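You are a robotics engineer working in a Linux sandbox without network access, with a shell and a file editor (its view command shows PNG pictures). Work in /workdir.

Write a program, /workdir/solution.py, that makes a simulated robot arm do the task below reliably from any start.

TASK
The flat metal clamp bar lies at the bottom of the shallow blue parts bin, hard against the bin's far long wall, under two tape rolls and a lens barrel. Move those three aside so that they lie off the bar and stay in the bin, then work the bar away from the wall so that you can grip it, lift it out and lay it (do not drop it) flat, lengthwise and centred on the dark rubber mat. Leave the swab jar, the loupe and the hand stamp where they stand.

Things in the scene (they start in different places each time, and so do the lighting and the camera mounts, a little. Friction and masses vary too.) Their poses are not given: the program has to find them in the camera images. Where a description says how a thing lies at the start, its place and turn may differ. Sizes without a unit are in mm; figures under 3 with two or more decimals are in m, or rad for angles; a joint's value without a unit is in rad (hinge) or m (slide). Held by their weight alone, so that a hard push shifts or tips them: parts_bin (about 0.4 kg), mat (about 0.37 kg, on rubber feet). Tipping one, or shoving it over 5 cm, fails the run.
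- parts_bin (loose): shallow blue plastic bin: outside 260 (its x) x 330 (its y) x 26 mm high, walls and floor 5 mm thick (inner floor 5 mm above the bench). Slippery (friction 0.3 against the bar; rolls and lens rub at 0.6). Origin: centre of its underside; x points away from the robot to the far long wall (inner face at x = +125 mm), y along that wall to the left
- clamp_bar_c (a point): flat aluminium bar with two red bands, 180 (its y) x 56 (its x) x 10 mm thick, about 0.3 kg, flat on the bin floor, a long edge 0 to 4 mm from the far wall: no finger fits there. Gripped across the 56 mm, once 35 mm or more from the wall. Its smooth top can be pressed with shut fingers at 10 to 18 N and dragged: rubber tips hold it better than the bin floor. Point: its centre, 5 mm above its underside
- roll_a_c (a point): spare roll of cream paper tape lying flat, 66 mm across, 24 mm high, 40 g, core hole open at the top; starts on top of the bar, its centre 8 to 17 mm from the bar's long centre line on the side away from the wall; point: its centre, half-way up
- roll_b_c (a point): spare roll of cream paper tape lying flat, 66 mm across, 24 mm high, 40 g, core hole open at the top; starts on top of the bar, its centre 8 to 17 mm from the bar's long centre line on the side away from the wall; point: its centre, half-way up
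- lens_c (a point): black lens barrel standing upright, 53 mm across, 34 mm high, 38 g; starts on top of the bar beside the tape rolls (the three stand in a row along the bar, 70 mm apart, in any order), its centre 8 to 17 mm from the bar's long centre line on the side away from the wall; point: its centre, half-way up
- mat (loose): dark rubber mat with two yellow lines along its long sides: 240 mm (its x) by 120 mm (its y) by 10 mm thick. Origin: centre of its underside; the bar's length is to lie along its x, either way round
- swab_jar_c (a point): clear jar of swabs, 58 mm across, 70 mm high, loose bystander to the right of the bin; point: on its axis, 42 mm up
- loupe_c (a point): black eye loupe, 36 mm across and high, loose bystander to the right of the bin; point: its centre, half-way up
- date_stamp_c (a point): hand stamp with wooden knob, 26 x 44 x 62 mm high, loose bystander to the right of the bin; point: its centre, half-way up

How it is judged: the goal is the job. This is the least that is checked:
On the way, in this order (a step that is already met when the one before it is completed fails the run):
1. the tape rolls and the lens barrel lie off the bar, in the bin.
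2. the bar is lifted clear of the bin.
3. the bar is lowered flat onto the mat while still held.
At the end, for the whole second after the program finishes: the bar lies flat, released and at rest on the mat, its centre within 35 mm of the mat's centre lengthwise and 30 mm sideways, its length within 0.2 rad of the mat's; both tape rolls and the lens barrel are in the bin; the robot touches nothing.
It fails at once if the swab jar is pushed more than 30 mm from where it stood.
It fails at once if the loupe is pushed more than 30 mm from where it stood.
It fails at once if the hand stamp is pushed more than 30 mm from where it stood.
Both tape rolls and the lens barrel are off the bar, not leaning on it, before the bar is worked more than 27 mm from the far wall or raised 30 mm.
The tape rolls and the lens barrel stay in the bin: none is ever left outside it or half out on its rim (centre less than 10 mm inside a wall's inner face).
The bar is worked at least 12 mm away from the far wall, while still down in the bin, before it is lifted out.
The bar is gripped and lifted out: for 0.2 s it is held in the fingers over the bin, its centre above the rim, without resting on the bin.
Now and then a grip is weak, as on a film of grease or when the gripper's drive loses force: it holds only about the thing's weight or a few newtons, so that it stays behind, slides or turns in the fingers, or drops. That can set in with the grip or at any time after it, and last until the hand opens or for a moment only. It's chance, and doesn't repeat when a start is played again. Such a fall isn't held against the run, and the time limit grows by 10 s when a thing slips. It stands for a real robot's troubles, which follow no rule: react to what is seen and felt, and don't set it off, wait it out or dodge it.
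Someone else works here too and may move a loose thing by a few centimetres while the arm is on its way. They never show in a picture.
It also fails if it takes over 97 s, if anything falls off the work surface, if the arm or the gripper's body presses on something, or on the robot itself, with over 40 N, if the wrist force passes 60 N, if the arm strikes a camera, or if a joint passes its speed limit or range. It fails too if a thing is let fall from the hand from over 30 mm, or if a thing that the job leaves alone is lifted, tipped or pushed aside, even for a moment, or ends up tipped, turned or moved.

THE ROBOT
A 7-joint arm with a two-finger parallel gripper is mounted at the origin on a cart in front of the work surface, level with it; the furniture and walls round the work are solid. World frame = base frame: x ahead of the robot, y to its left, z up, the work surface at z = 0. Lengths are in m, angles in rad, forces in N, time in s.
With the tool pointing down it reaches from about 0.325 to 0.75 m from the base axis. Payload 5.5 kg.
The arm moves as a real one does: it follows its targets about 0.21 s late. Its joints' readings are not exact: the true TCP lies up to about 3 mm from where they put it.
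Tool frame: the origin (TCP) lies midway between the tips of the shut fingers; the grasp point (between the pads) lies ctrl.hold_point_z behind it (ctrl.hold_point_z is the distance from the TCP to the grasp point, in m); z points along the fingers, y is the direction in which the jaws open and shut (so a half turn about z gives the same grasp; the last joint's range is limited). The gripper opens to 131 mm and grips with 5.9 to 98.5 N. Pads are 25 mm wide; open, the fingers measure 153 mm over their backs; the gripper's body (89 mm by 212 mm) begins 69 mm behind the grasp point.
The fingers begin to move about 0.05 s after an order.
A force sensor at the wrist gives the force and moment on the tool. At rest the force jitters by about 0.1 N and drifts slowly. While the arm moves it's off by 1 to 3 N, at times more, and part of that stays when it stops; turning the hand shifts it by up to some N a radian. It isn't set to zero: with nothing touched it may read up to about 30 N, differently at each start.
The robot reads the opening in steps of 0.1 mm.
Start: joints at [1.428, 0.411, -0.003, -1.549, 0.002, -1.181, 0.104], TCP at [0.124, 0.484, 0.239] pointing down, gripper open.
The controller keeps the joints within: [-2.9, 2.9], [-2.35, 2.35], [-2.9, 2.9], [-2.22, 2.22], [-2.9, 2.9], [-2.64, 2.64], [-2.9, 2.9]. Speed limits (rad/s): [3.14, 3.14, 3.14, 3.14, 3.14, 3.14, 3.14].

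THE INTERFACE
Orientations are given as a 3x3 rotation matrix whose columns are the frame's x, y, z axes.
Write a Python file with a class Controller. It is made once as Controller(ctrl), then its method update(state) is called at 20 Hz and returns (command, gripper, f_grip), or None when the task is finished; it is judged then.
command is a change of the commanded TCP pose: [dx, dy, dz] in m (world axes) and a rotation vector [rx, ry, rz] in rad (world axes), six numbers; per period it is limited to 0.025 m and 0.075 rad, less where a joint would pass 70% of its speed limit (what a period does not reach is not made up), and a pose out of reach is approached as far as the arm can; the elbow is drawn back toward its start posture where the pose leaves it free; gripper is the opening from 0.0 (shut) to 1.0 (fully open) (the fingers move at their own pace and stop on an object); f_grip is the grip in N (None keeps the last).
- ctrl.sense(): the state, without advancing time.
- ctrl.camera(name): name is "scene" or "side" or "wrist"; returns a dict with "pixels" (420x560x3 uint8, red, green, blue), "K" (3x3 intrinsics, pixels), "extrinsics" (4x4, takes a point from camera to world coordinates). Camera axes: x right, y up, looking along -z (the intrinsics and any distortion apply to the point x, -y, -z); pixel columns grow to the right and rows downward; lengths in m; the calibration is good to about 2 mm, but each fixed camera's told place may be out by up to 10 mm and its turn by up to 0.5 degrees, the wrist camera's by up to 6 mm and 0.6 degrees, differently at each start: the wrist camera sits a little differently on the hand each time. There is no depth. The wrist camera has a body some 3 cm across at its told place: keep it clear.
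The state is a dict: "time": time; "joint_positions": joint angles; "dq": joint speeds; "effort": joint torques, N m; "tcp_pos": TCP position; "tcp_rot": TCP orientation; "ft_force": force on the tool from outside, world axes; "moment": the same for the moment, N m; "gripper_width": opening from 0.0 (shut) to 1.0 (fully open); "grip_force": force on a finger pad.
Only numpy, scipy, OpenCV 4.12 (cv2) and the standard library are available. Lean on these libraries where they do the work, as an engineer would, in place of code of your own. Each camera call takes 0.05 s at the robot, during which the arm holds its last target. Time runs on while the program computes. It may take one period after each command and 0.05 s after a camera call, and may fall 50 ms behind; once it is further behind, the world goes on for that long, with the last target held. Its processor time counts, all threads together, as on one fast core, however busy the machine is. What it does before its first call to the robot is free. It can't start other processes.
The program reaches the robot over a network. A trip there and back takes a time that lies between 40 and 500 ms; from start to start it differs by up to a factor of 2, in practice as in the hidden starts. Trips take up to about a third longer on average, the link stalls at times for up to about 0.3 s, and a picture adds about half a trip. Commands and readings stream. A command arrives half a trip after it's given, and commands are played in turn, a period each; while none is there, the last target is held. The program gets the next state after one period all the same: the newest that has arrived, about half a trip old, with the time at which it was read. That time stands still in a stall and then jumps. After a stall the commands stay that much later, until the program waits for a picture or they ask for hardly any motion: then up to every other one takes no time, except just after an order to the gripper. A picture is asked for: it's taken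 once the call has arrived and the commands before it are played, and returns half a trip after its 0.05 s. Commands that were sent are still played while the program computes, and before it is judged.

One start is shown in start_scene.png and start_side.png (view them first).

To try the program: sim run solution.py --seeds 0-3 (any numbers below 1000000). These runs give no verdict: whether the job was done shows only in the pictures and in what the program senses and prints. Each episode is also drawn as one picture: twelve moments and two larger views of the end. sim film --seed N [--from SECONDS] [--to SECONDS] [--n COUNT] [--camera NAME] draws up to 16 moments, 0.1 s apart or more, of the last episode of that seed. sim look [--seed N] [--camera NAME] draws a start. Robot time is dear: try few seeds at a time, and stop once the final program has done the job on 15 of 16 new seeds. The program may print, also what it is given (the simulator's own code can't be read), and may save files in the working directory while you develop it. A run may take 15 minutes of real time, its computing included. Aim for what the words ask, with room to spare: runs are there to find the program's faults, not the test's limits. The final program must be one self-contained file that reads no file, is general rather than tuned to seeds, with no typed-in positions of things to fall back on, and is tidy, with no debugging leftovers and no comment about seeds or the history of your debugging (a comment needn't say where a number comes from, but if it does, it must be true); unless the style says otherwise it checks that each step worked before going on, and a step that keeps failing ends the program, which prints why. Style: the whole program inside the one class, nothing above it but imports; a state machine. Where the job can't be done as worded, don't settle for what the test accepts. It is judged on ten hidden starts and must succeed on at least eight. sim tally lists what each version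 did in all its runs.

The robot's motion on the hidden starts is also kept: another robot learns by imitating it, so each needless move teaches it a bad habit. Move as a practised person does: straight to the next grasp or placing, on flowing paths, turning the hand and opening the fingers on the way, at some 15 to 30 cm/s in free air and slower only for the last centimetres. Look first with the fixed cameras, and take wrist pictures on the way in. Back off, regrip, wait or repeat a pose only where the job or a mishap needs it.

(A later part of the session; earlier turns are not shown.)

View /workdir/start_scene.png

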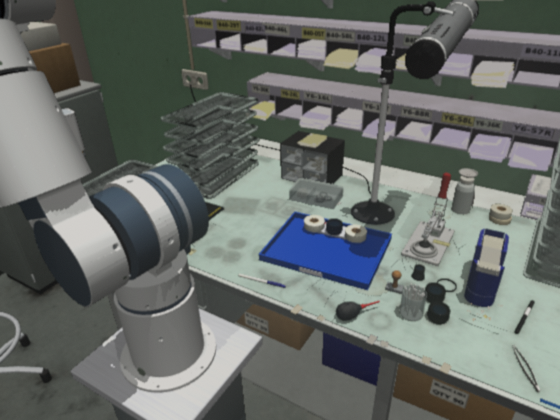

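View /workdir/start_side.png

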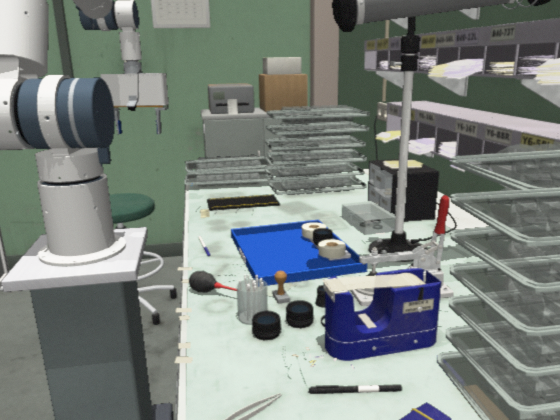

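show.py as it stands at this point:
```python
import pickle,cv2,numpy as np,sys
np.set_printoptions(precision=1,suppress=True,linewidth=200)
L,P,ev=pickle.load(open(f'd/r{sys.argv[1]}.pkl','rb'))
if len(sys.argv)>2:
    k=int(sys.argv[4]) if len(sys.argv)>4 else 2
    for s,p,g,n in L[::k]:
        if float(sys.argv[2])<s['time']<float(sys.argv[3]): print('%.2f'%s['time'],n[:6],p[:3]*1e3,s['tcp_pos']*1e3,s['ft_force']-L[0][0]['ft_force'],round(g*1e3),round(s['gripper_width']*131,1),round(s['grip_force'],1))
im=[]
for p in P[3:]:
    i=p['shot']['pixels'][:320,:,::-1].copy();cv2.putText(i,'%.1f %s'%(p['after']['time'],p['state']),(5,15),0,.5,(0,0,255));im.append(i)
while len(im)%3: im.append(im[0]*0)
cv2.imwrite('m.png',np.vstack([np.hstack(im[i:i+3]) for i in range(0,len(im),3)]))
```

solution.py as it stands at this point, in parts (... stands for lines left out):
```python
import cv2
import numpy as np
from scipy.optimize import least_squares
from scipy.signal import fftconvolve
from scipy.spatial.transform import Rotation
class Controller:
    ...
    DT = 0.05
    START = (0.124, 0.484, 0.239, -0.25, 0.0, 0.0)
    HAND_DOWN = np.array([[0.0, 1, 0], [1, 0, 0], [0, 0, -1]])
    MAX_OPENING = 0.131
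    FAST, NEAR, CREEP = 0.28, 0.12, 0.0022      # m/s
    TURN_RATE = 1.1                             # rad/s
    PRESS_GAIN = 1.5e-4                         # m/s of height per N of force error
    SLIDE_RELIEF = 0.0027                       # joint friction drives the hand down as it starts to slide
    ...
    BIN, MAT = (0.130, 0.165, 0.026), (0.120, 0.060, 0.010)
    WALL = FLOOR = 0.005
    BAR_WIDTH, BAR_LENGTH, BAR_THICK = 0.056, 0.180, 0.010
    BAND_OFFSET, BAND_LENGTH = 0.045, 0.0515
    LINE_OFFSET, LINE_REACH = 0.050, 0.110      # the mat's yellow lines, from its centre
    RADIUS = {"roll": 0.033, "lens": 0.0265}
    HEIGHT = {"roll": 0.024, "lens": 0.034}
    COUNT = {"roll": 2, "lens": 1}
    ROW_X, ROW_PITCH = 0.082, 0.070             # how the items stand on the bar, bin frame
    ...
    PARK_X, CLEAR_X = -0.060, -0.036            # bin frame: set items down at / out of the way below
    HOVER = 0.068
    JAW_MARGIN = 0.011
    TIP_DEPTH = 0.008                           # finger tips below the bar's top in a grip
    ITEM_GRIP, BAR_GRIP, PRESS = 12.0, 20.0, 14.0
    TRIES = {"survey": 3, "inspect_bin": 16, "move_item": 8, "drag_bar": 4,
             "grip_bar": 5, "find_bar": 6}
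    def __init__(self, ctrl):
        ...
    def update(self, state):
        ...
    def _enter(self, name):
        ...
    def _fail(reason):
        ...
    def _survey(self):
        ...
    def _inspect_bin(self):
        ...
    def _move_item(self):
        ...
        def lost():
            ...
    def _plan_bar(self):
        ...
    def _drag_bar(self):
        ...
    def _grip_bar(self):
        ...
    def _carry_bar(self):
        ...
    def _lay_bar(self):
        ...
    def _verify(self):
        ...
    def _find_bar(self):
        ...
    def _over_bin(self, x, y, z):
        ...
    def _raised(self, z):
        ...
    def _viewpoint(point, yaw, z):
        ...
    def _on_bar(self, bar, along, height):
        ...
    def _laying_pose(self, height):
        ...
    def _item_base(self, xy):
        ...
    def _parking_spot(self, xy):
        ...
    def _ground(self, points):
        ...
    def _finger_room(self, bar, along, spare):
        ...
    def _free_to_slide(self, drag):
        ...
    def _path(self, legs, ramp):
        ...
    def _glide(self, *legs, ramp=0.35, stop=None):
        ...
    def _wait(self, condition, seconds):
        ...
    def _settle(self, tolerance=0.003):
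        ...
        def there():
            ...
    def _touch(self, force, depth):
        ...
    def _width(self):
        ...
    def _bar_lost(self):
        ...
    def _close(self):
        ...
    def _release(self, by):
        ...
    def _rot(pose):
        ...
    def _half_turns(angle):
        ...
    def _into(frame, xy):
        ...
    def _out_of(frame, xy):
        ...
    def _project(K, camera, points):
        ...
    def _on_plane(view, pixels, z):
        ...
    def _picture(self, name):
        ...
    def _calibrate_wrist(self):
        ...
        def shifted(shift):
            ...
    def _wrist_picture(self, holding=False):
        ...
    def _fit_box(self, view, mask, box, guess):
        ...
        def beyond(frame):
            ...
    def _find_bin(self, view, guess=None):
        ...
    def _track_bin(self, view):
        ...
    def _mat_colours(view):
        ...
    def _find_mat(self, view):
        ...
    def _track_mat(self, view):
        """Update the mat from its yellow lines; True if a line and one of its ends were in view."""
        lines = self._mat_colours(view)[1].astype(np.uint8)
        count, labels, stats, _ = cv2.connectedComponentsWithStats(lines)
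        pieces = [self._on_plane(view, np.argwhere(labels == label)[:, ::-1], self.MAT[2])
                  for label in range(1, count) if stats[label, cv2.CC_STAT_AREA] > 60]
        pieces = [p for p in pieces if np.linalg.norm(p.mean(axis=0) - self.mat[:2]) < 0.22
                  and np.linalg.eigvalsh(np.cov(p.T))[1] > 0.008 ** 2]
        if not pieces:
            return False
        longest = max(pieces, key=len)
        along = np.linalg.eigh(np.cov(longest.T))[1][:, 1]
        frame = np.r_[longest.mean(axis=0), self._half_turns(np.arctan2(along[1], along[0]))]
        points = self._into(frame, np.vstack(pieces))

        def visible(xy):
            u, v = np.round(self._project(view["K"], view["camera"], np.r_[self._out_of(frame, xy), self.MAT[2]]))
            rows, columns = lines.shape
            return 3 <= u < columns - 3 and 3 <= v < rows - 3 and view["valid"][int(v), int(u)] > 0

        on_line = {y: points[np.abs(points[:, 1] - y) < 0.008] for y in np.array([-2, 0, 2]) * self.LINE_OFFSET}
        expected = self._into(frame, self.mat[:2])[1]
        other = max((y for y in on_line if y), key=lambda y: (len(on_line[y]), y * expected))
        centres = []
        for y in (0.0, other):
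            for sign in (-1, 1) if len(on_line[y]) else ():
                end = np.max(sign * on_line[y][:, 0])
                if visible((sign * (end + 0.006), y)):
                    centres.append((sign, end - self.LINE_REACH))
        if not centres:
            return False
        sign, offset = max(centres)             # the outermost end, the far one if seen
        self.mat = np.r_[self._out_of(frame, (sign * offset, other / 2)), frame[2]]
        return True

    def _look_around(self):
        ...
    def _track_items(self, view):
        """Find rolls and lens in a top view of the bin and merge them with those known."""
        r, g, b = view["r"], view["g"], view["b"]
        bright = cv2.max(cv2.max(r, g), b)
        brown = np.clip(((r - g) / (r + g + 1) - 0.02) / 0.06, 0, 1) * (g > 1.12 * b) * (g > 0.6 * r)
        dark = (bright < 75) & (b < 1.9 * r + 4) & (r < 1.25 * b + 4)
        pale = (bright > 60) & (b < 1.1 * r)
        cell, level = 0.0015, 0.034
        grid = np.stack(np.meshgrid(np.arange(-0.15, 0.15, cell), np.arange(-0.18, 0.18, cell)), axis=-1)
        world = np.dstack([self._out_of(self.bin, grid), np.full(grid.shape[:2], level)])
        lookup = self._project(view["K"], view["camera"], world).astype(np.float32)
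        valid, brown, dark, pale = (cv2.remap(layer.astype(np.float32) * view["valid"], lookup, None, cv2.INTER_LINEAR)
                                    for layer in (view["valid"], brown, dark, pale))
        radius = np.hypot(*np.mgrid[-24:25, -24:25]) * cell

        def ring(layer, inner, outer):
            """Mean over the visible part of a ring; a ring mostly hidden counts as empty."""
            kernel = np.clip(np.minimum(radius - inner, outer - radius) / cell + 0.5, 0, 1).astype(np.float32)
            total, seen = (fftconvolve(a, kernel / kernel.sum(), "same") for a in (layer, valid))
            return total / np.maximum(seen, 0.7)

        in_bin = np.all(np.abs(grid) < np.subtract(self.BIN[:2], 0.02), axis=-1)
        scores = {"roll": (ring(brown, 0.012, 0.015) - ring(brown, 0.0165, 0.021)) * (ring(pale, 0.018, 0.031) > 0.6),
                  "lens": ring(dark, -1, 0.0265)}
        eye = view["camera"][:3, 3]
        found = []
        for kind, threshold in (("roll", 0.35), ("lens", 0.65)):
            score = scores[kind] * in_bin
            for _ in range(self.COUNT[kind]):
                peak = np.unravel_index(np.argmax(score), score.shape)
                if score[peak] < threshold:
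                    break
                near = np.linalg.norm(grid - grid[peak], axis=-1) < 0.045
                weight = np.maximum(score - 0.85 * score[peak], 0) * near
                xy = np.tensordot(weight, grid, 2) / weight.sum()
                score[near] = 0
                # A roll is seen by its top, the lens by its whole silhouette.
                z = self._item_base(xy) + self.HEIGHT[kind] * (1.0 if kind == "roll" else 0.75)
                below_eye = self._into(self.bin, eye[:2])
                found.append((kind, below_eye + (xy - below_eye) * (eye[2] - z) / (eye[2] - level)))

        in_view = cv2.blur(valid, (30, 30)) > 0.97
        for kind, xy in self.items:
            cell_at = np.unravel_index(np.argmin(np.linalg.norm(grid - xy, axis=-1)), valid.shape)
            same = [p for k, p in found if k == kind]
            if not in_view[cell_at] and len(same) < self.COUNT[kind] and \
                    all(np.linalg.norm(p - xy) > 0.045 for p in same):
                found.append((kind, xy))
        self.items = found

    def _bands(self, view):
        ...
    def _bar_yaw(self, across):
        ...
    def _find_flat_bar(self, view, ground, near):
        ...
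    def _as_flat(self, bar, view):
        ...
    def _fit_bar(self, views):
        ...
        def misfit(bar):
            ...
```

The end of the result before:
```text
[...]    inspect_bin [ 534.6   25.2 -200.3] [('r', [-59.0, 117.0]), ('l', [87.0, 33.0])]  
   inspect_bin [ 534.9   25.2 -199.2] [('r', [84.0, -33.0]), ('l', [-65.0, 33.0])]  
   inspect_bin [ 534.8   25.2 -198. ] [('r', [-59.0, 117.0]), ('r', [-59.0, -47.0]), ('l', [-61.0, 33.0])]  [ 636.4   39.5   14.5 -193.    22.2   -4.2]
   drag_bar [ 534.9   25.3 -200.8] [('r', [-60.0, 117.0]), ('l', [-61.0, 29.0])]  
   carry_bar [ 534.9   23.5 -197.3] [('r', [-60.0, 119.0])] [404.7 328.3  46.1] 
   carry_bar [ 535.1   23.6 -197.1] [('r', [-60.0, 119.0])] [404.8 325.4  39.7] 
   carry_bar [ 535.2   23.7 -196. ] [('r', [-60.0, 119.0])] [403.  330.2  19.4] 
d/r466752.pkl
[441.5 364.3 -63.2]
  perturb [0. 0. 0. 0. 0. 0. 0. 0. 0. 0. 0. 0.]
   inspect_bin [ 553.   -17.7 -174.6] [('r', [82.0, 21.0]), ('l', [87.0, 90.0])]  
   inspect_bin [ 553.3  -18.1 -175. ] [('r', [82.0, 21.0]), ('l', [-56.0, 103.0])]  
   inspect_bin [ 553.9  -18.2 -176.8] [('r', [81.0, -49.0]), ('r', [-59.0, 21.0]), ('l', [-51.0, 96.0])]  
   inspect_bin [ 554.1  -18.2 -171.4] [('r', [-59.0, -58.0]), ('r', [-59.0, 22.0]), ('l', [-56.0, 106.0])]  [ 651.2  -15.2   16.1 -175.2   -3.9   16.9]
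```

```bash
cd /workdir; rm d/r*.pkl; cat solution.py devtail.py > dev.py; sim run dev.py --seeds 4-9 | cut -c1-170
```

```text
seed 4: ran (31.53 s)
  peaks (forces smoothed over 0.04 s; joint_speed as a share of its limit): {'wrist_N': 19.84, 'joint_speed': 0.43}
  printed:
    3.8 inspect_bin bin[557, -95, -166] []
    3.8 move_item bin[555, -101, -169] [('r', [87, 64])]
    8.6 inspect_bin
    8.6 move_item bin[554, -100, -172] [('r', [83, -6]), ('r', [-59, 75])]
    12.7 inspect_bin
    12.7 move_item bin[554, -101, -170] [('r', [-60, -6]), ('l', [89, -77]), ('r', [-59, 75])]
    16.8 inspect_bin
    16.8 plan_bar bin[554, -100, -169] [('r', [-58, 76]), ('r', [-59, -6]), ('l', [-56, -82])]
    16.8 drag_bar bar[648, -125, 15, -153, 0, 0] inbin[96, -8] drag[-43, 7, 0] at[0, 8] zerr0.0 flat1
    23.1 plan_bar bin[555, -101, -170] [('r', [-58, 76]), ('r', [-59, -6]), ('l', [-56, -82])]
    23.1 grip_bar bar[606, -119, 15, -167, 0, 0] inbin[54, -9] drag[-43, 7, 0] at[0, 8] zerr-0.5 flat1
    24.6 carry_bar mat[412, 345, -23]
    26.9 lay_bar mat[415, 332, -10]
    29.0 verify
    30.1 done mat[414, 331, -8] final[-2, 1, -3]
    tag 449837 visits {'inspect_bin': 4, 'move_item': 3, 'plan_bar': 2}
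seed 5: ran (30.17 s, 0.05 s of it while the program computed)
  peaks (forces smoothed over 0.04 s; joint_speed as a share of its limit): {'wrist_N': 18.28, 'joint_speed': 0.39}
  printed:
    3.4 inspect_bin bin[522, -32, -68] []
    3.4 move_item bin[515, -34, -85] [('r', [84, 73])]
    7.9 inspect_bin
    7.9 move_item bin[516, -34, -86] [('r', [83, 5]), ('r', [-60, 86])]
    12.1 inspect_bin
    12.1 move_item bin[517, -34, -85] [('r', [-61, 5]), ('l', [80, -66]), ('r', [-60, 86])]
    16.0 inspect_bin
    16.0 plan_bar bin[516, -34, -84] [('r', [-61, 5]), ('r', [-59, 86]), ('l', [-56, -70])]
    16.0 drag_bar bar[613, -40, 15, -72, 0, 0] inbin[97, 2] drag[-44, 3, 0] at[0, 8] zerr0.0 flat1
    22.1 plan_bar bin[516, -34, -86] [('r', [-61, 5]), ('r', [-59, 86]), ('l', [-56, -70])]
    22.1 grip_bar bar[571, -37, 15, -79, 0, 0] inbin[55, 2] drag[-44, 3, 0] at[0, 8] zerr-0.4 flat1
    23.5 carry_bar mat[437, 229, 30]
    25.6 lay_bar mat[434, 237, 100]
    27.7 verify
    28.8 done mat[433, 236, 101] final[-1, 1, 24]
    tag 451994 visits {'inspect_bin': 4, 'move_item': 3, 'plan_bar': 2}
seed 6: ran (32.06 s)
  peaks (forces smoothed over 0.04 s; joint_speed as a share of its limit): {'wrist_N': 19.5, 'joint_speed': 0.48}
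  printed:
    3.6 inspect_bin bin[512, -87, -178] []
    3.6 move_item bin[495, -99, -182] [('r', [80, 98]), ('r', [88, 26])]
    8.8 inspect_bin
    8.8 move_item bin[495, -99, -184] [('r', [88, 26]), ('r', [-62, 110])]
    13.2 inspect_bin
    13.2 move_item bin[495, -99, -182] [('r', [-61, 26]), ('l', [84, -43]), ('r', [-62, 110])]
    17.8 inspect_bin
    17.8 plan_bar bin[495, -99, -181] [('r', [-61, 111]), ('r', [-61, 26]), ('l', [-59, -48])]
    17.8 drag_bar bar[593, -90, 15, -199, 0, 0] inbin[95, 26] drag[-43, 9, 0] at[0, 8] zerr0.0 flat1
    24.1 plan_bar bin[495, -99, -183] [('r', [-61, 111]), ('r', [-61, 26]), ('l', [-59, -48])]
    24.1 grip_bar bar[554, -82, 15, -177, 0, 0] inbin[55, 27] drag[-43, 9, 0] at[0, 8] zerr-0.4 flat1
    25.4 carry_bar mat[457, 383, -190]
    27.7 lay_bar mat[444, 371, -242]
    29.6 verify
    30.7 done mat[444, 371, -240] final[-1, 1, -8]
    tag 442138 visits {'inspect_bin': 4, 'move_item': 3, 'plan_bar': 2}
seed 7: ran (30.75 s, 0.06 s of it while the program computed)
  peaks (forces smoothed over 0.04 s; joint_speed as a share of its limit): {'wrist_N': 18.23, 'joint_speed': 0.39}
  printed:
    3.6 inspect_bin bin[560, -40, -126] []
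    3.6 move_item bin[558, -39, -112] [('r', [80, 33]), ('l', [86, 102])]
    8.1 inspect_bin
    8.1 move_item bin[558, -39, -112] [('r', [80, 33]), ('l', [-59, 114])]
    12.1 inspect_bin
    12.1 move_item bin[558, -39, -111] [('r', [85, -37]), ('r', [-58, 31]), ('l', [-59, 114])]
    16.5 inspect_bin
    16.5 plan_bar bin[558, -39, -111] [('r', [-58, 31]), ('r', [-61, -49]), ('l', [-56, 116])]
    16.5 drag_bar bar[655, -18, 15, -104, 0, 0] inbin[94, 32] drag[-42, 4, 0] at[0, 8] zerr0.0 flat1
    22.5 plan_bar bin[558, -39, -110] [('r', [-58, 31]), ('r', [-61, -49]), ('l', [-56, 116])]
    22.5 grip_bar bar[616, -14, 15, -113, 0, 0] inbin[55, 31] drag[-42, 4, 0] at[0, 8] zerr-0.5 flat1
    23.9 carry_bar mat[495, 262, -184]
    26.2 lay_bar mat[500, 264, -286]
    28.3 verify
    29.4 done mat[500, 264, -283] final[-2, 0, -1]
    tag 475806 visits {'inspect_bin': 4, 'move_item': 3, 'plan_bar': 2}
seed 8: ran (30.49 s)
  peaks (forces smoothed over 0.04 s; joint_speed as a share of its limit): {'wrist_N': 19.11, 'joint_speed': 0.43}; upsets: ['mat was moved 16 mm at 25.4 s']
  printed:
    3.2 inspect_bin bin[555, 29, 124] []
    3.2 move_item bin[535, 26, 102] [('l', [82, 64])]
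    7.9 inspect_bin
    7.9 move_item bin[536, 26, 103] [('r', [81, -7]), ('l', [-63, 78])]
    11.9 inspect_bin
    11.9 move_item bin[536, 26, 101] [('r', [-60, -7]), ('r', [81, -76]), ('l', [-63, 78])]
    15.9 inspect_bin
    15.9 plan_bar bin[536, 26, 102] [('r', [-60, -6]), ('r', [-60, -87]), ('l', [-59, 78])]
    15.9 drag_bar bar[632, 28, 15, 100, 0, 0] inbin[96, -7] drag[-44, -4, 0] at[0, 8] zerr0.0 flat1
    22.0 plan_bar bin[535, 26, 102] [('r', [-60, -6]), ('r', [-60, -87]), ('l', [-59, 78])]
    22.0 grip_bar bar[590, 24, 15, 99, 0, 0] inbin[54, -7] drag[-44, -4, 0] at[0, 8] zerr-0.5 flat1
    23.4 carry_bar mat[443, 395, -289]
    25.9 lay_bar mat[430, 409, -307]
    28.1 verify
    29.1 done mat[429, 408, -305] final[-1, 0, 0]
    tag 473376 visits {'inspect_bin': 4, 'move_item': 3, 'plan_bar': 2}
seed 9: ran (33.6 s)
  peaks (forces smoothed over 0.04 s; joint_speed as a share of its limit): {'wrist_N': 18.48, 'joint_speed': 0.42}; upsets: ['mat was moved 22 mm at 2.1 s']
  printed:
    3.2 inspect_bin bin[490, -8, 102] []
    3.2 move_item bin[482, -18, 102] [('r', [82, 106]), ('l', [79, 34])]
    7.5 inspect_bin
    7.5 move_item bin[482, -19, 101] [('r', [-60, 118]), ('l', [80, 37])]
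    11.7 inspect_bin
    11.7 move_item bin[482, -19, 98] [('r', [80, -34]), ('l', [-68, 38]), ('r', [-60, 118])]
    15.3 inspect_bin
    15.3 move_item bin[484, -19, 99] [('r', [78, -34]), ('l', [-64, 38]), ('r', [-60, 118])]
    19.9 inspect_bin
    19.9 plan_bar bin[482, -19, 100] [('r', [-61, 119]), ('r', [-58, -44]), ('l', [-63, 37])]
    19.9 drag_bar bar[574, 26, 15, 109, 0, 0] inbin[96, 36] drag[-44, -5, 0] at[0, 8] zerr0.0 flat1
    25.9 plan_bar bin[482, -19, 100] [('r', [-61, 119]), ('r', [-58, -44]), ('l', [-63, 37])]
    25.9 grip_bar bar[532, 21, 15, 109, 0, 0] inbin[54, 35] drag[-44, -5, 0] at[0, 8] zerr-0.4 flat1
    27.2 carry_bar mat[445, 339, 207]
    29.3 lay_bar mat[431, 312, 220]
    31.2 verify
    32.2 done mat[431, 311, 222] final[-2, 1, -1]
    tag 466716 visits {'inspect_bin': 5, 'move_item': 4, 'plan_bar': 2}
seed 4 drawn, picture: /workdir/pics/film_21_4.png
seed 5 drawn, picture: /workdir/pics/film_21_5.png
seed 6 drawn, picture: /workdir/pics/film_21_6.png
seed 7 drawn, picture: /workdir/pics/film_21_7.png
seed 8 drawn, picture: /workdir/pics/film_21_8.png
seed 9 drawn, picture: /workdir/pics/film_21_9.png
6 run
```

```bash
cd /workdir; python3 show.py 466716 12 15.6; python3 show.py 473376 25.9 29.5
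```

View /workdir/m.png

View /workdir/pics/film_21_8.png

```text
12.05 move_i [565.2 -44.9  54. ] [564.8 -42.4  68.1] [0.3 0.9 0.2] 88 88.1 0.0
12.12 move_i [564.9 -45.1  42.2] [565.4 -42.7  67.5] [0.5 1.5 0.2] 88 88.1 0.0
12.25 move_i [564.9 -45.1  33.7] [566.9 -43.7  62.7] [ 1.1  0.7 -0.2] 88 88.1 0.0
12.35 move_i [564.9 -45.1  30.7] [566.9 -44.1  57.6] [0.2 1.3 0.3] 88 88.1 0.0
12.44 move_i [564.9 -45.1  30.5] [566.7 -44.5  52.9] [0.3 1.2 1. ] 88 88.1 0.0
12.55 move_i [564.9 -45.1  30.5] [565.8 -44.7  43.7] [0.5 0.9 0.1] 88 88.1 0.0
12.65 move_i [564.9 -45.1  30.5] [564.6 -44.6  35.9] [ 0.2  1.2 -0.4] 88 88.1 0.0
12.74 move_i [564.9 -45.1  30.5] [564.5 -44.7  32.3] [ 0.3  0.8 -0.5] 0 88.1 0.0
12.84 move_i [564.9 -45.1  30.5] [565.  -44.8  31.1] [0.1 0.9 0.1] 0 88.1 0.0
12.95 move_i [564.9 -45.1  30.5] [565.2 -44.8  30.8] [0.1 0.9 0.3] 0 88.1 0.0
13.05 move_i [564.9 -45.1  30.5] [565.2 -44.8  30.5] [0.1 0.9 0.3] 0 78.5 0.0
13.14 move_i [564.9 -45.1  30.5] [565.1 -44.8  30.4] [-0.1  0.9  1. ] 0 64.7 12.0
13.25 move_i [564.9 -45.1  31.5] [565.1 -44.8  30.3] [-0.5  1.1  3.3] 0 64.7 12.0
13.35 move_i [564.5 -45.2  36.3] [565.2 -44.8  30.1] [0.2 0.8 1.3] 0 64.9 9.1
13.44 move_i [559.  -46.2  42.5] [565.1 -44.8  30. ] [0.1 0.8 1.4] 0 64.9 8.6
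13.55 move_i [542.9 -49.3  44.2] [565.  -44.8  29.9] [0.2 0.9 1.4] 0 64.9 8.6
13.65 move_i [520.3 -53.5  42.4] [565.  -44.8  29.8] [0.9 0.8 0.7] 0 64.9 8.6
13.75 move_i [496.8 -58.   40.3] [561.5 -44.8  31.5] [ 0.2  1.  -1.2] 0 64.7 8.6
13.85 move_i [473.3 -62.4  38.2] [555.8 -44.9  37.1] [0.9 1.4 3.6] 0 63.1 9.4
13.95 move_i [460.4 -64.8  37. ] [543.1 -46.8  40. ] [1.1 2.  0.9] 0 19.4 0.0
14.04 move_i [458.6 -65.2  36.8] [525.1 -51.8  40. ] [0.5 1.3 0.9] 0 2.8 0.0
14.14 move_i [458.6 -65.2  36.8] [503.6 -56.2  38.8] [0.3 1.5 0.7] 0 0.4 0.0
14.25 move_i [458.6 -65.2  36.8] [481.2 -60.5  37.5] [-1.4  1.  -0.1] 0 0.4 0.0
14.34 move_i [458.6 -65.2  36.8] [468.9 -63.   37. ] [-0.4  0.6 -0.1] 0 0.4 0.0
14.45 move_i [458.6 -65.2  36.8] [463.  -64.1  36.6] [-0.   0.7  0.4] 0 0.4 0.0
14.55 move_i [458.6 -65.2  38. ] [460.8 -64.5  36.3] [0.4 1.2 0.4] 0 0.4 0.0
14.64 move_i [458.6 -65.2  44. ] [459.8 -64.5  36.1] [0.4 1.  0.3] 0 0.4 0.0
14.75 move_i [458.9 -65.1  54.9] [459.2 -64.6  36.1] [0.3 0.9 0.3] 0 0.6 0.0
14.85 move_i [464.5 -64.1  67.4] [459.  -64.6  36.4] [0.2 1.  0.2] 0 0.6 0.0
14.94 move_i [480.6 -61.   80.9] [459.4 -64.7  37.8] [ 1.2  1.  -0.2] 0 0.6 0.0
15.05 move_i [499.9 -57.4  92.9] [456.1 -64.7  43.1] [-0.   1.8 -0.5] 0 0.6 0.0
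15.15 move_i [510.  -55.5  98.9] [457.5 -64.3  52.8] [0.3 0.6 0.3] 0 0.6 0.0
15.25 move_i [511.7 -55.1 100. ] [465.1 -62.7  64.9] [-0.4  1.5 -0.4] 131 0.6 0.0
26.32 lay_ba [420.4 319.9  80.7] [422.1 317.7  84.2] [-1.2 10.  -3.8] 0 55.7 20.0
26.43 lay_ba [421.4 328.9  76.5] [421.4 318.7  83.4] [-0.8 10.4 -3.3] 0 55.7 20.0
26.52 lay_ba [423.2 345.2  68.9] [420.7 319.5  82.3] [-0.8 10.1 -3.2] 0 55.7 20.0
26.62 lay_ba [425.2 363.2  60.6] [419.  322.5  79.9] [-2.1  9.1 -3.7] 0 55.7 20.0
26.73 lay_ba [427.2 381.3  52.2] [420.6 332.5  75.1] [-1.7  9.8 -2.5] 0 55.7 20.0
26.82 lay_ba [429.  397.6  44. ] [423.8 345.7  68.2] [-1.1 10.3 -3.4] 0 55.7 20.0
26.93 lay_ba [430.  406.7  36.8] [427.1 361.1  60.4] [-1.4  9.9 -3.3] 0 55.7 20.0
27.02 lay_ba [430.2 408.6  30.6] [428.9 378.2  52.2] [-1.8 10.7 -3.4] 0 55.7 20.0
27.12 lay_ba [430.2 408.6  24.6] [429.9 391.9  44.5] [ 0.1 11.1 -3.4] 0 55.7 20.0
27.22 lay_ba [430.2 408.6  19. ] [429.6 400.7  37.1] [-0.8 10.9 -4.1] 0 55.7 20.0
27.32 lay_ba [430.2 408.6  15.5] [428.3 405.4  30.6] [-0.8 10.9 -3.7] 0 55.7 20.0
27.42 lay_ba [430.2 408.6  14.5] [428.6 409.3  25.8] [-1.4 10.8 -3.6] 0 55.7 20.0
27.52 lay_ba [430.2 408.6  14.5] [431.2 411.2  21.5] [-0.3 10.7 -3.5] 0 55.7 20.0
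27.62 lay_ba [430.2 408.6  14.5] [431.1 410.2  17.7] [-1.1 10.1 -3.8] 0 55.7 20.0
27.73 lay_ba [430.2 408.6  14.4] [430.7 409.3  15.4] [-1.3 10.2 -3.4] 0 55.7 20.0
27.82 lay_ba [430.2 408.6  14.2] [430.2 408.5  13.3] [-1.  10.4 -3.8] 0 55.7 20.0
27.93 lay_ba [430.2 408.6  12.1] [429.9 408.1  12.1] [-3.2 10.8  7.3] 80 55.7 20.0
28.02 lay_ba [430.2 408.6  12.1] [429.9 408.1  12.1] [-3.4 10.4  6.3] 80 55.7 20.0
28.12 verify [430.2 408.6  14.1] [430.1 408.1  11.3] [-1.5 10.   0.2] 80 66.9 0.0
28.23 verify [430.2 408.6  24.1] [429.9 408.   10.7] [-1.7 10.   0.3] 80 78.1 0.0
28.32 verify [430.2 408.6  42.1] [430.  408.3  11.4] [-1.4  9.8 -0. ] 80 79.4 0.0
28.43 verify [430.2 408.6  62.1] [430.7 409.2  15.1] [-0.8 10.5 -1.2] 80 79.7 0.0
28.52 verify [430.2 408.6  81.4] [429.9 408.4  25.2] [-0.9 10.4 -1.4] 80 79.7 0.0
28.62 verify [430.2 408.6  95.1] [428.8 406.9  39.1] [-0.9  9.5 -0.3] 80 79.7 0.0
28.72 verify [430.2 408.6  99.7] [429.1 407.3  57.5] [-1.4 10.4  0.4] 80 79.7 0.0
28.82 verify [430.2 408.6 100. ] [429.8 407.9  76.8] [-1.8 10.5  1.4] 80 79.7 0.0
29.08 verify [430.2 408.6 100. ] [430.  408.5  96.7] [-1.3 10.1  0.4] 80 79.7 0.0
```

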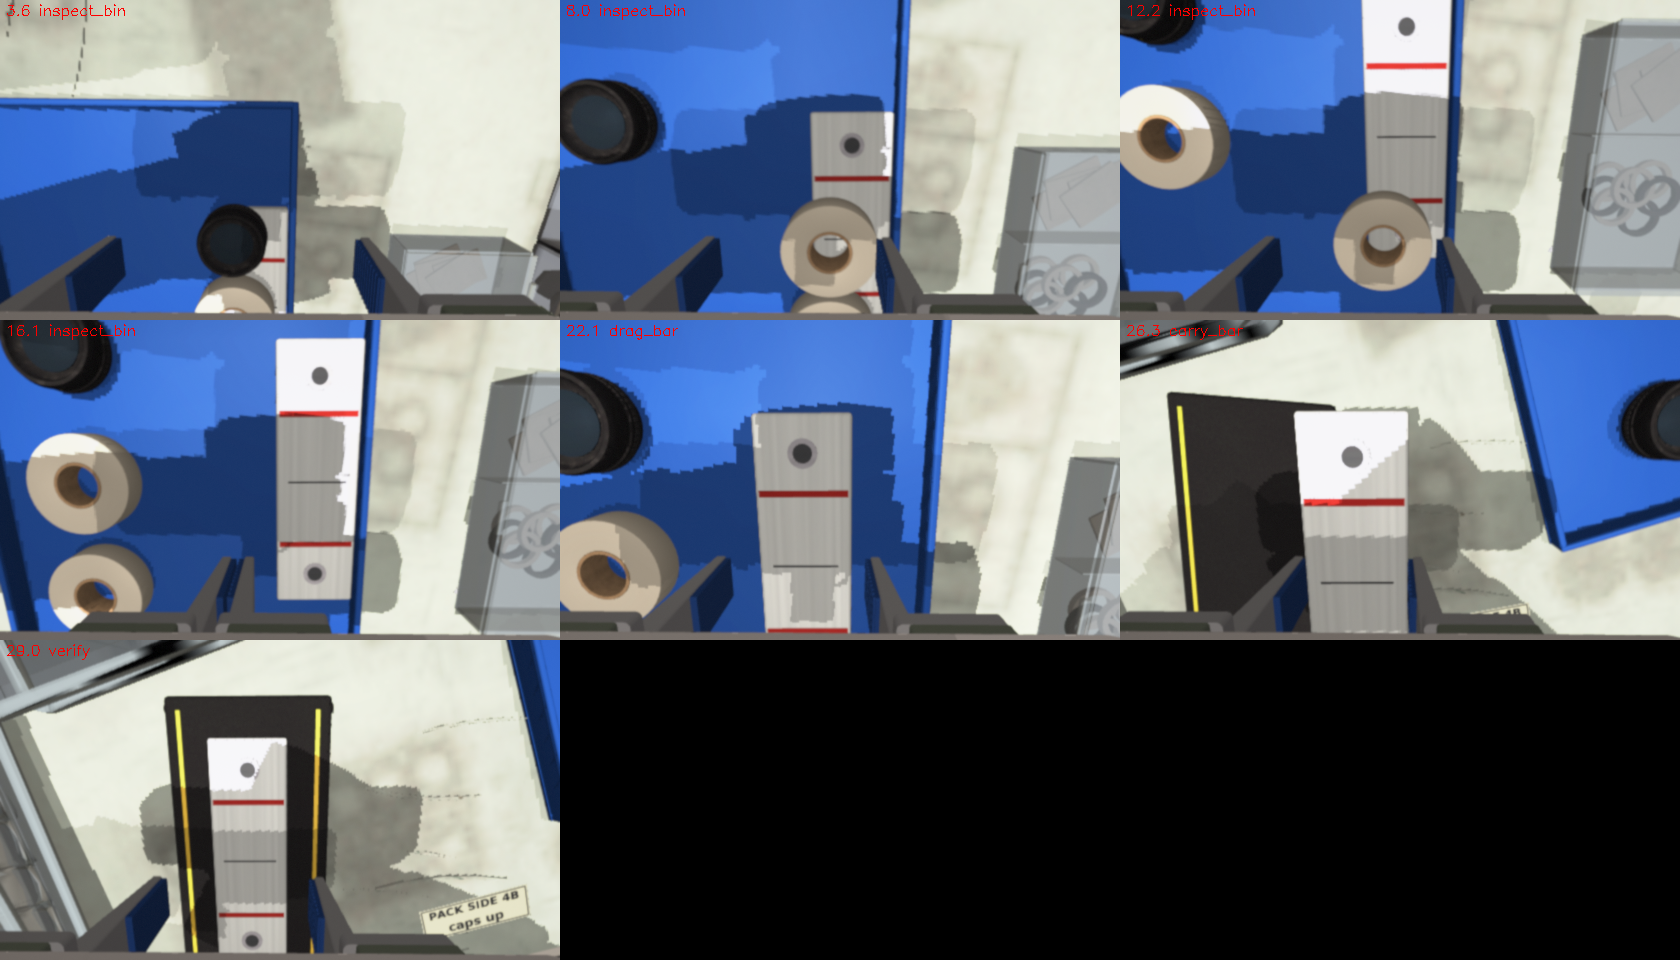

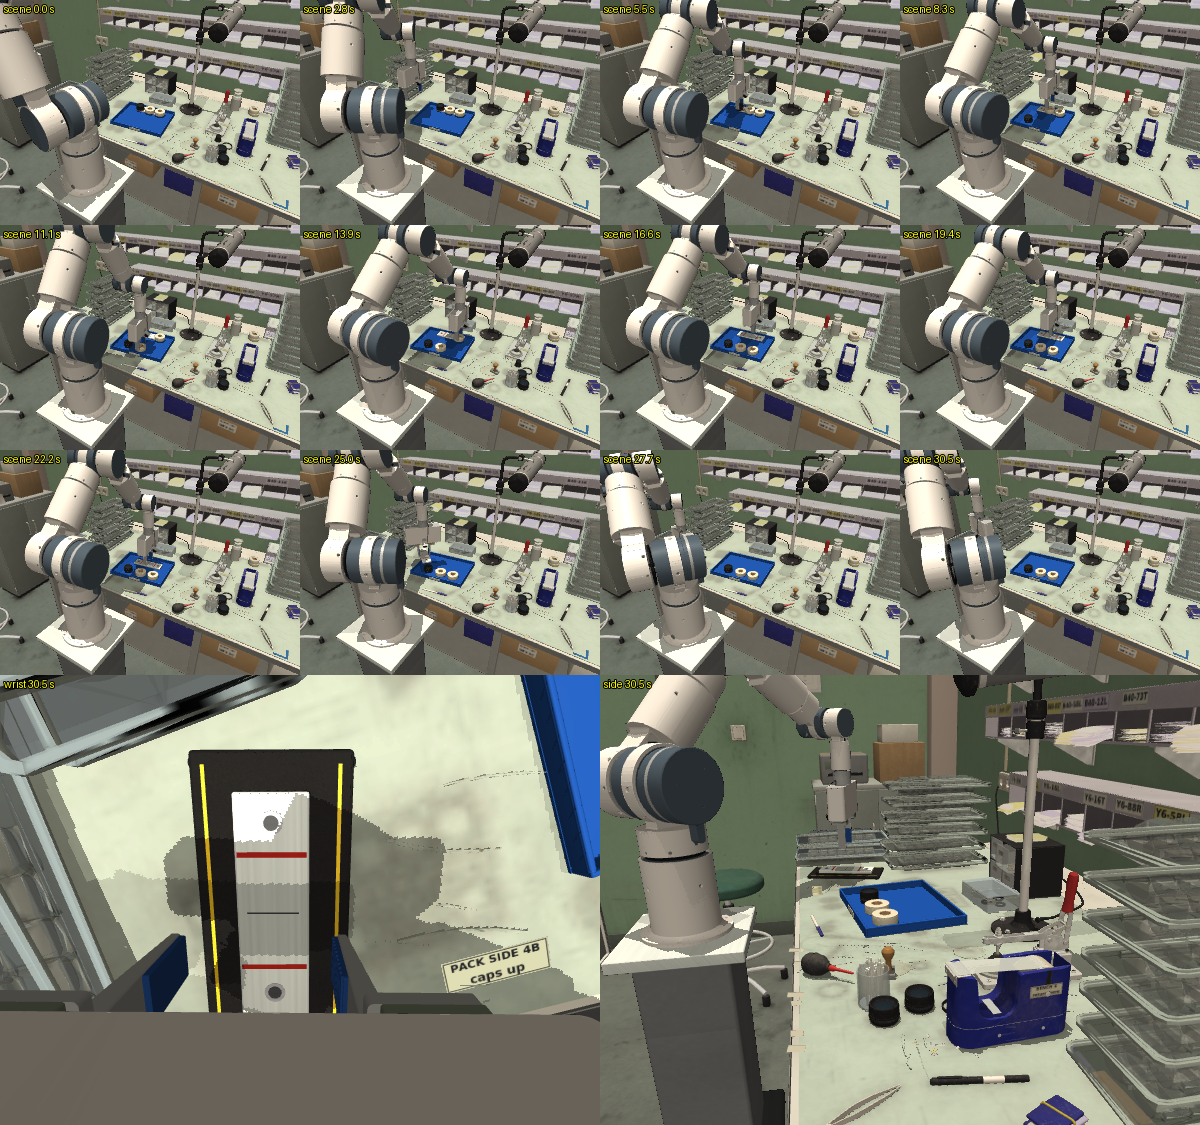

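```bash
cd /workdir; python3 - <<'E'
s=open('solution.py').read()
def rep(a,b):
    global s
    assert s.count(a)==1,(a,s.count(a)); s=s.replace(a,b)
rep("key=lambda y: (len(on_line[y]), y * expected))","\n                    key=lambda y: (len(on_line[y]) > 30, not visible((0.0, y)), y * expected))")
s=s.replace("if y), \n","if y),\n")
rep("        on_line = {","        # The second line is on the side where it is seen, or else where it could be hidden.\n        on_line = {")
open('solution.py','w').write(s)
E
cat > marg.py <<'E'
import pickle,cv2,numpy as np,glob,sys
src=open('solution.py').read().replace("                if score[peak] < threshold:","                S[kind].append(score[peak])\n                if score[peak] < threshold:").replace("range(self.COUNT[kind]):","range(self.COUNT[kind]+1):")
class W:
    def camera(s,n): return d[n]
    def sense(s): return d['st']
for alt in [None,'np.clip((r - g) / (r + g + 1) / 0.12, 0, 1.2) * (g > 1.12 * b) * (g > 0.6 * r)','np.clip((r - b) / (r + b + 1) / 0.25, 0, 1.2) * (g > 1.05 * b) * (g > 0.6 * r)']:
  s2=src if alt is None else src.replace('np.clip(((r - g) / (r + g + 1) - 0.02) / 0.06, 0, 1) * (g > 1.12 * b) * (g > 0.6 * r)',alt)
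  G={};exec(s2.replace('("roll", 0.35)','("roll", 0.2)'),G);C=G['Controller'];print(alt)
  for f in sorted(glob.glob('d/r*.pkl')):
    L,P,ev=pickle.load(open(f,'rb'));c=C(W());G['S']=S={'roll':[],'lens':[]}
    for i,p in enumerate(P[3:]):
        if p['state']!='inspect_bin':continue
        d={'wrist':p['shot'],'st':p['after']};c.__dict__.update(p['mem']);c.now=p['now']
        v=c._wrist_picture();c._track_bin(v);c.items=[];c._track_items(v)
    print(f,*[(k,sorted(int(100*x) for x in v)) for k,v in S.items() if k=='roll' or alt is None])
E
python3 marg.py
cat > inj.py <<'E'
B2=Controller
class Controller(B2):
    def __init__(s,ctrl):
        super().__init__(ctrl); k=int(open('k.txt').read()); open('k.txt','w').write(str(k+1))
        s.at=eval(open('at.txt').read())[k]; s.left=None; print('drop at',s.at)
    def update(s,st):
        r=super().update(st)
        if r and s.state in('carry_bar','lay_bar') and s.left is None:
            if np.linalg.norm(s.pose[:3]-s.bar[:3])>s.at: s.left=5
        if r and s.left: s.left-=1; return r[0],.5,r[2]
        return r
    def _enter(s,n):
        q=QUIET; 
        if n in('move_item','inspect_bin'): Base._enter(s,n)
        else: super()._enter(n)
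E
echo 0 > k.txt; echo '[0.01,0.18,0.24,0.30,0.36]' > at.txt; cat solution.py devtail.py inj.py > dev.py; for s in 10 11 12 13 14; do sim run dev.py --seeds $s | cut -c1-170; done
```

```text
None
d/r442138.pkl ('roll', [0, 0, 0, 0, 71, 72, 72, 73, 74, 74, 77]) ('lens', [1, 10, 15, 16, 76, 99])
d/r449837.pkl ('roll', [0, 0, 0, 0, 23, 73, 73, 74, 75, 75, 76]) ('lens', [0, 2, 11, 13, 78, 99])
d/r451994.pkl ('roll', [0, 0, 0, 8, 68, 69, 70, 71, 77, 79]) ('lens', [0, 3, 12, 13, 85, 99])
d/r466716.pkl ('roll', [0, 0, 0, 0, 9, 46, 54, 59, 63, 64, 66]) ('lens', [6, 9, 14, 15, 15, 78, 90, 92, 98, 99])
d/r473376.pkl ('roll', [0, 0, 0, 17, 52, 54, 55, 55, 61]) ('lens', [16, 17, 17, 55, 97, 99, 99])
d/r475806.pkl ('roll', [0, 0, 0, 0, 62, 71, 74, 77, 79, 80]) ('lens', [9, 16, 20, 55, 97, 98, 99])
np.clip((r - g) / (r + g + 1) / 0.12, 0, 1.2) * (g > 1.12 * b) * (g > 0.6 * r)
d/r442138.pkl ('roll', [0, 0, 0, 0, 54, 55, 56, 56, 56, 57, 58])
d/r449837.pkl ('roll', [0, 0, 0, 19, 52, 54, 58, 59, 60, 62])
d/r451994.pkl ('roll', [0, 0, 1, 5, 53, 56, 56, 57, 58, 60])
d/r466716.pkl ('roll', [0, 0, 0, 0, 6, 33, 38, 41, 45, 46, 47])
d/r473376.pkl ('roll', [0, 0, 0, 18, 46, 46, 47, 48, 54])
d/r475806.pkl ('roll', [0, 0, 0, 0, 49, 56, 59, 60, 62, 63])
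np.clip((r - b) / (r + b + 1) / 0.25, 0, 1.2) * (g > 1.05 * b) * (g > 0.6 * r)
d/r442138.pkl ('roll', [0, 0, 0, 0, 50, 51, 51, 51, 51, 54, 66])
d/r449837.pkl ('roll', [0, 0, 0, 2, 20, 35, 38, 45, 47, 51, 63])
d/r451994.pkl ('roll', [0, 0, 4, 9, 43, 51, 54, 62, 65, 69])
d/r466716.pkl ('roll', [0, 0, 0, 0, 6, 28, 30, 32, 32, 32, 40])
d/r473376.pkl ('roll', [0, 1, 2, 19, 44, 44, 44, 45, 57])
d/r475806.pkl ('roll', [0, 0, 0, 0, 44, 45, 45, 48, 50, 56])
seed 10: ran (2.61 s)
  peaks (forces smoothed over 0.04 s; joint_speed as a share of its limit): {'wrist_N': 0.65, 'joint_speed': 0.0}
  printed:
    drop at 0.01
    0.4 survey
    0.8 survey
    1.2 survey
    Giving up: step 'survey' did not work in 3 tries
    tag 474023 visits {'survey': 4}
seed 10 drawn, picture: /workdir/pics/film_22_10.png
1 run
seed 11: ran (2.41 s)
  peaks (forces smoothed over 0.04 s; joint_speed as a share of its limit): {'wrist_N': 0.65, 'joint_speed': 0.0}
  printed:
    drop at 0.18
    0.3 survey
    0.7 survey
    1.0 survey
    Giving up: step 'survey' did not work in 3 tries
    tag 474231 visits {'survey': 4}
seed 11 drawn, picture: /workdir/pics/film_23_11.png
1 run
seed 12: ran (43.04 s)
  peaks (forces smoothed over 0.04 s; joint_speed as a share of its limit): {'wrist_N': 19.08, 'joint_speed': 0.48}
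  printed:
    drop at 0.24
    16.1 plan_bar bin[539, -22, -140] [('r', [-60, 66]), ('r', [-61, -100]), ('l', [-61, -19])]
    16.1 drag_bar bar[630, -55, 15, -135, 0, 0] inbin[95, -20] drag[-44, 6, 0] at[0, 8] zerr0.0 flat1
    22.3 plan_bar bin[539, -22, -140] [('r', [-60, 66]), ('r', [-61, -100]), ('l', [-61, -19])]
    22.3 grip_bar bar[588, -50, 15, -138, 0, 0] inbin[52, -21] drag[-44, 6, 0] at[0, 8] zerr-0.5 flat1
    23.7 carry_bar mat[404, 395, -246]
    25.8 find_bar
    29.7 plan_bar bin[535, -26, -138] [('r', [-59, 70]), ('r', [-61, -100]), ('l', [-61, -19])]
    29.7 grip_bar bar[494, 127, 36, -1014, 14, -6] inbin[-62, 146] drag[-44, 6, 0] at[20, 8] zerr-0.5 flat0
    34.9 carry_bar mat[404, 406, -273]
    36.5 lay_bar mat[405, 407, -276]
    40.5 verify
    41.7 done mat[404, 406, -274] final[1, 2, -6]
    tag 445252 visits {'inspect_bin': 4, 'move_item': 3, 'plan_bar': 3, 'grip_bar': 2, 'carry_bar': 2}
seed 12 drawn, picture: /workdir/pics/film_24_12.png
1 run
seed 13: ran (36.33 s)
  peaks (forces smoothed over 0.04 s; joint_speed as a share of its limit): {'wrist_N': 18.22, 'joint_speed': 0.44}; upsets: ['mat was moved 32 mm at 1.6 s']
  printed:
    drop at 0.3
    16.5 plan_bar bin[553, 30, -20] [('r', [-59, 92]), ('l', [-59, 12]), ('r', [-60, -70])]
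    16.5 drag_bar bar[647, 37, 15, -19, 0, 0] inbin[94, 10] drag[-42, 1, 0] at[0, 8] zerr0.0 flat1
    22.8 plan_bar bin[552, 30, -21] [('r', [-59, 92]), ('l', [-59, 12]), ('r', [-60, -70])]
    22.8 grip_bar bar[605, 38, 15, -22, 0, 0] inbin[53, 9] drag[-42, 1, 0] at[0, 8] zerr-0.5 flat1
    24.4 carry_bar mat[425, 358, 241]
    25.1 find_bar
    25.7 plan_bar bin[554, 30, -8] [('r', [-60, 93]), ('l', [-60, 13]), ('r', [-60, -70])]
    25.7 grip_bar bar[598, 38, 15, -38, 0, 0] inbin[44, 9] drag[-42, 1, 0] at[0, 8] zerr-0.5 flat1
    27.8 carry_bar mat[425, 358, 241]
    29.8 lay_bar mat[406, 325, 248]
    31.0 find_bar
    Giving up: the bar is nowhere to be seen
    34.8 failed
    tag 458267 visits {'inspect_bin': 4, 'move_item': 3, 'plan_bar': 3, 'grip_bar': 2, 'carry_bar': 2, 'find_bar': 2}
seed 13 drawn, picture: /workdir/pics/film_25_13.png
1 run
seed 14: ran (29.45 s)
  peaks (forces smoothed over 0.04 s; joint_speed as a share of its limit): {'wrist_N': 18.75, 'joint_speed': 0.43}
  printed:
    drop at 0.36
    15.6 plan_bar bin[485, 16, 98] [('r', [-61, 68]), ('r', [-61, -11]), ('l', [-60, -93])]
    15.6 drag_bar bar[581, 11, 15, 84, 0, 0] inbin[95, -14] drag[-42, -4, 0] at[0, 8] zerr0.0 flat1
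    21.5 plan_bar bin[485, 16, 91] [('r', [-61, 68]), ('r', [-61, -11]), ('l', [-60, -93])]
    21.5 grip_bar bar[542, 8, 15, 98, 0, 0] inbin[56, -14] drag[-42, -4, 0] at[0, 8] zerr-0.4 flat1
    22.8 carry_bar mat[417, 349, -62]
    25.2 lay_bar mat[414, 340, -45]
    27.1 verify
    28.1 done mat[414, 339, -45] final[0, 1, 0]
    tag 456354 visits {'inspect_bin': 4, 'move_item': 3, 'plan_bar': 2}
seed 14 drawn, picture: /workdir/pics/film_26_14.png
1 run
```

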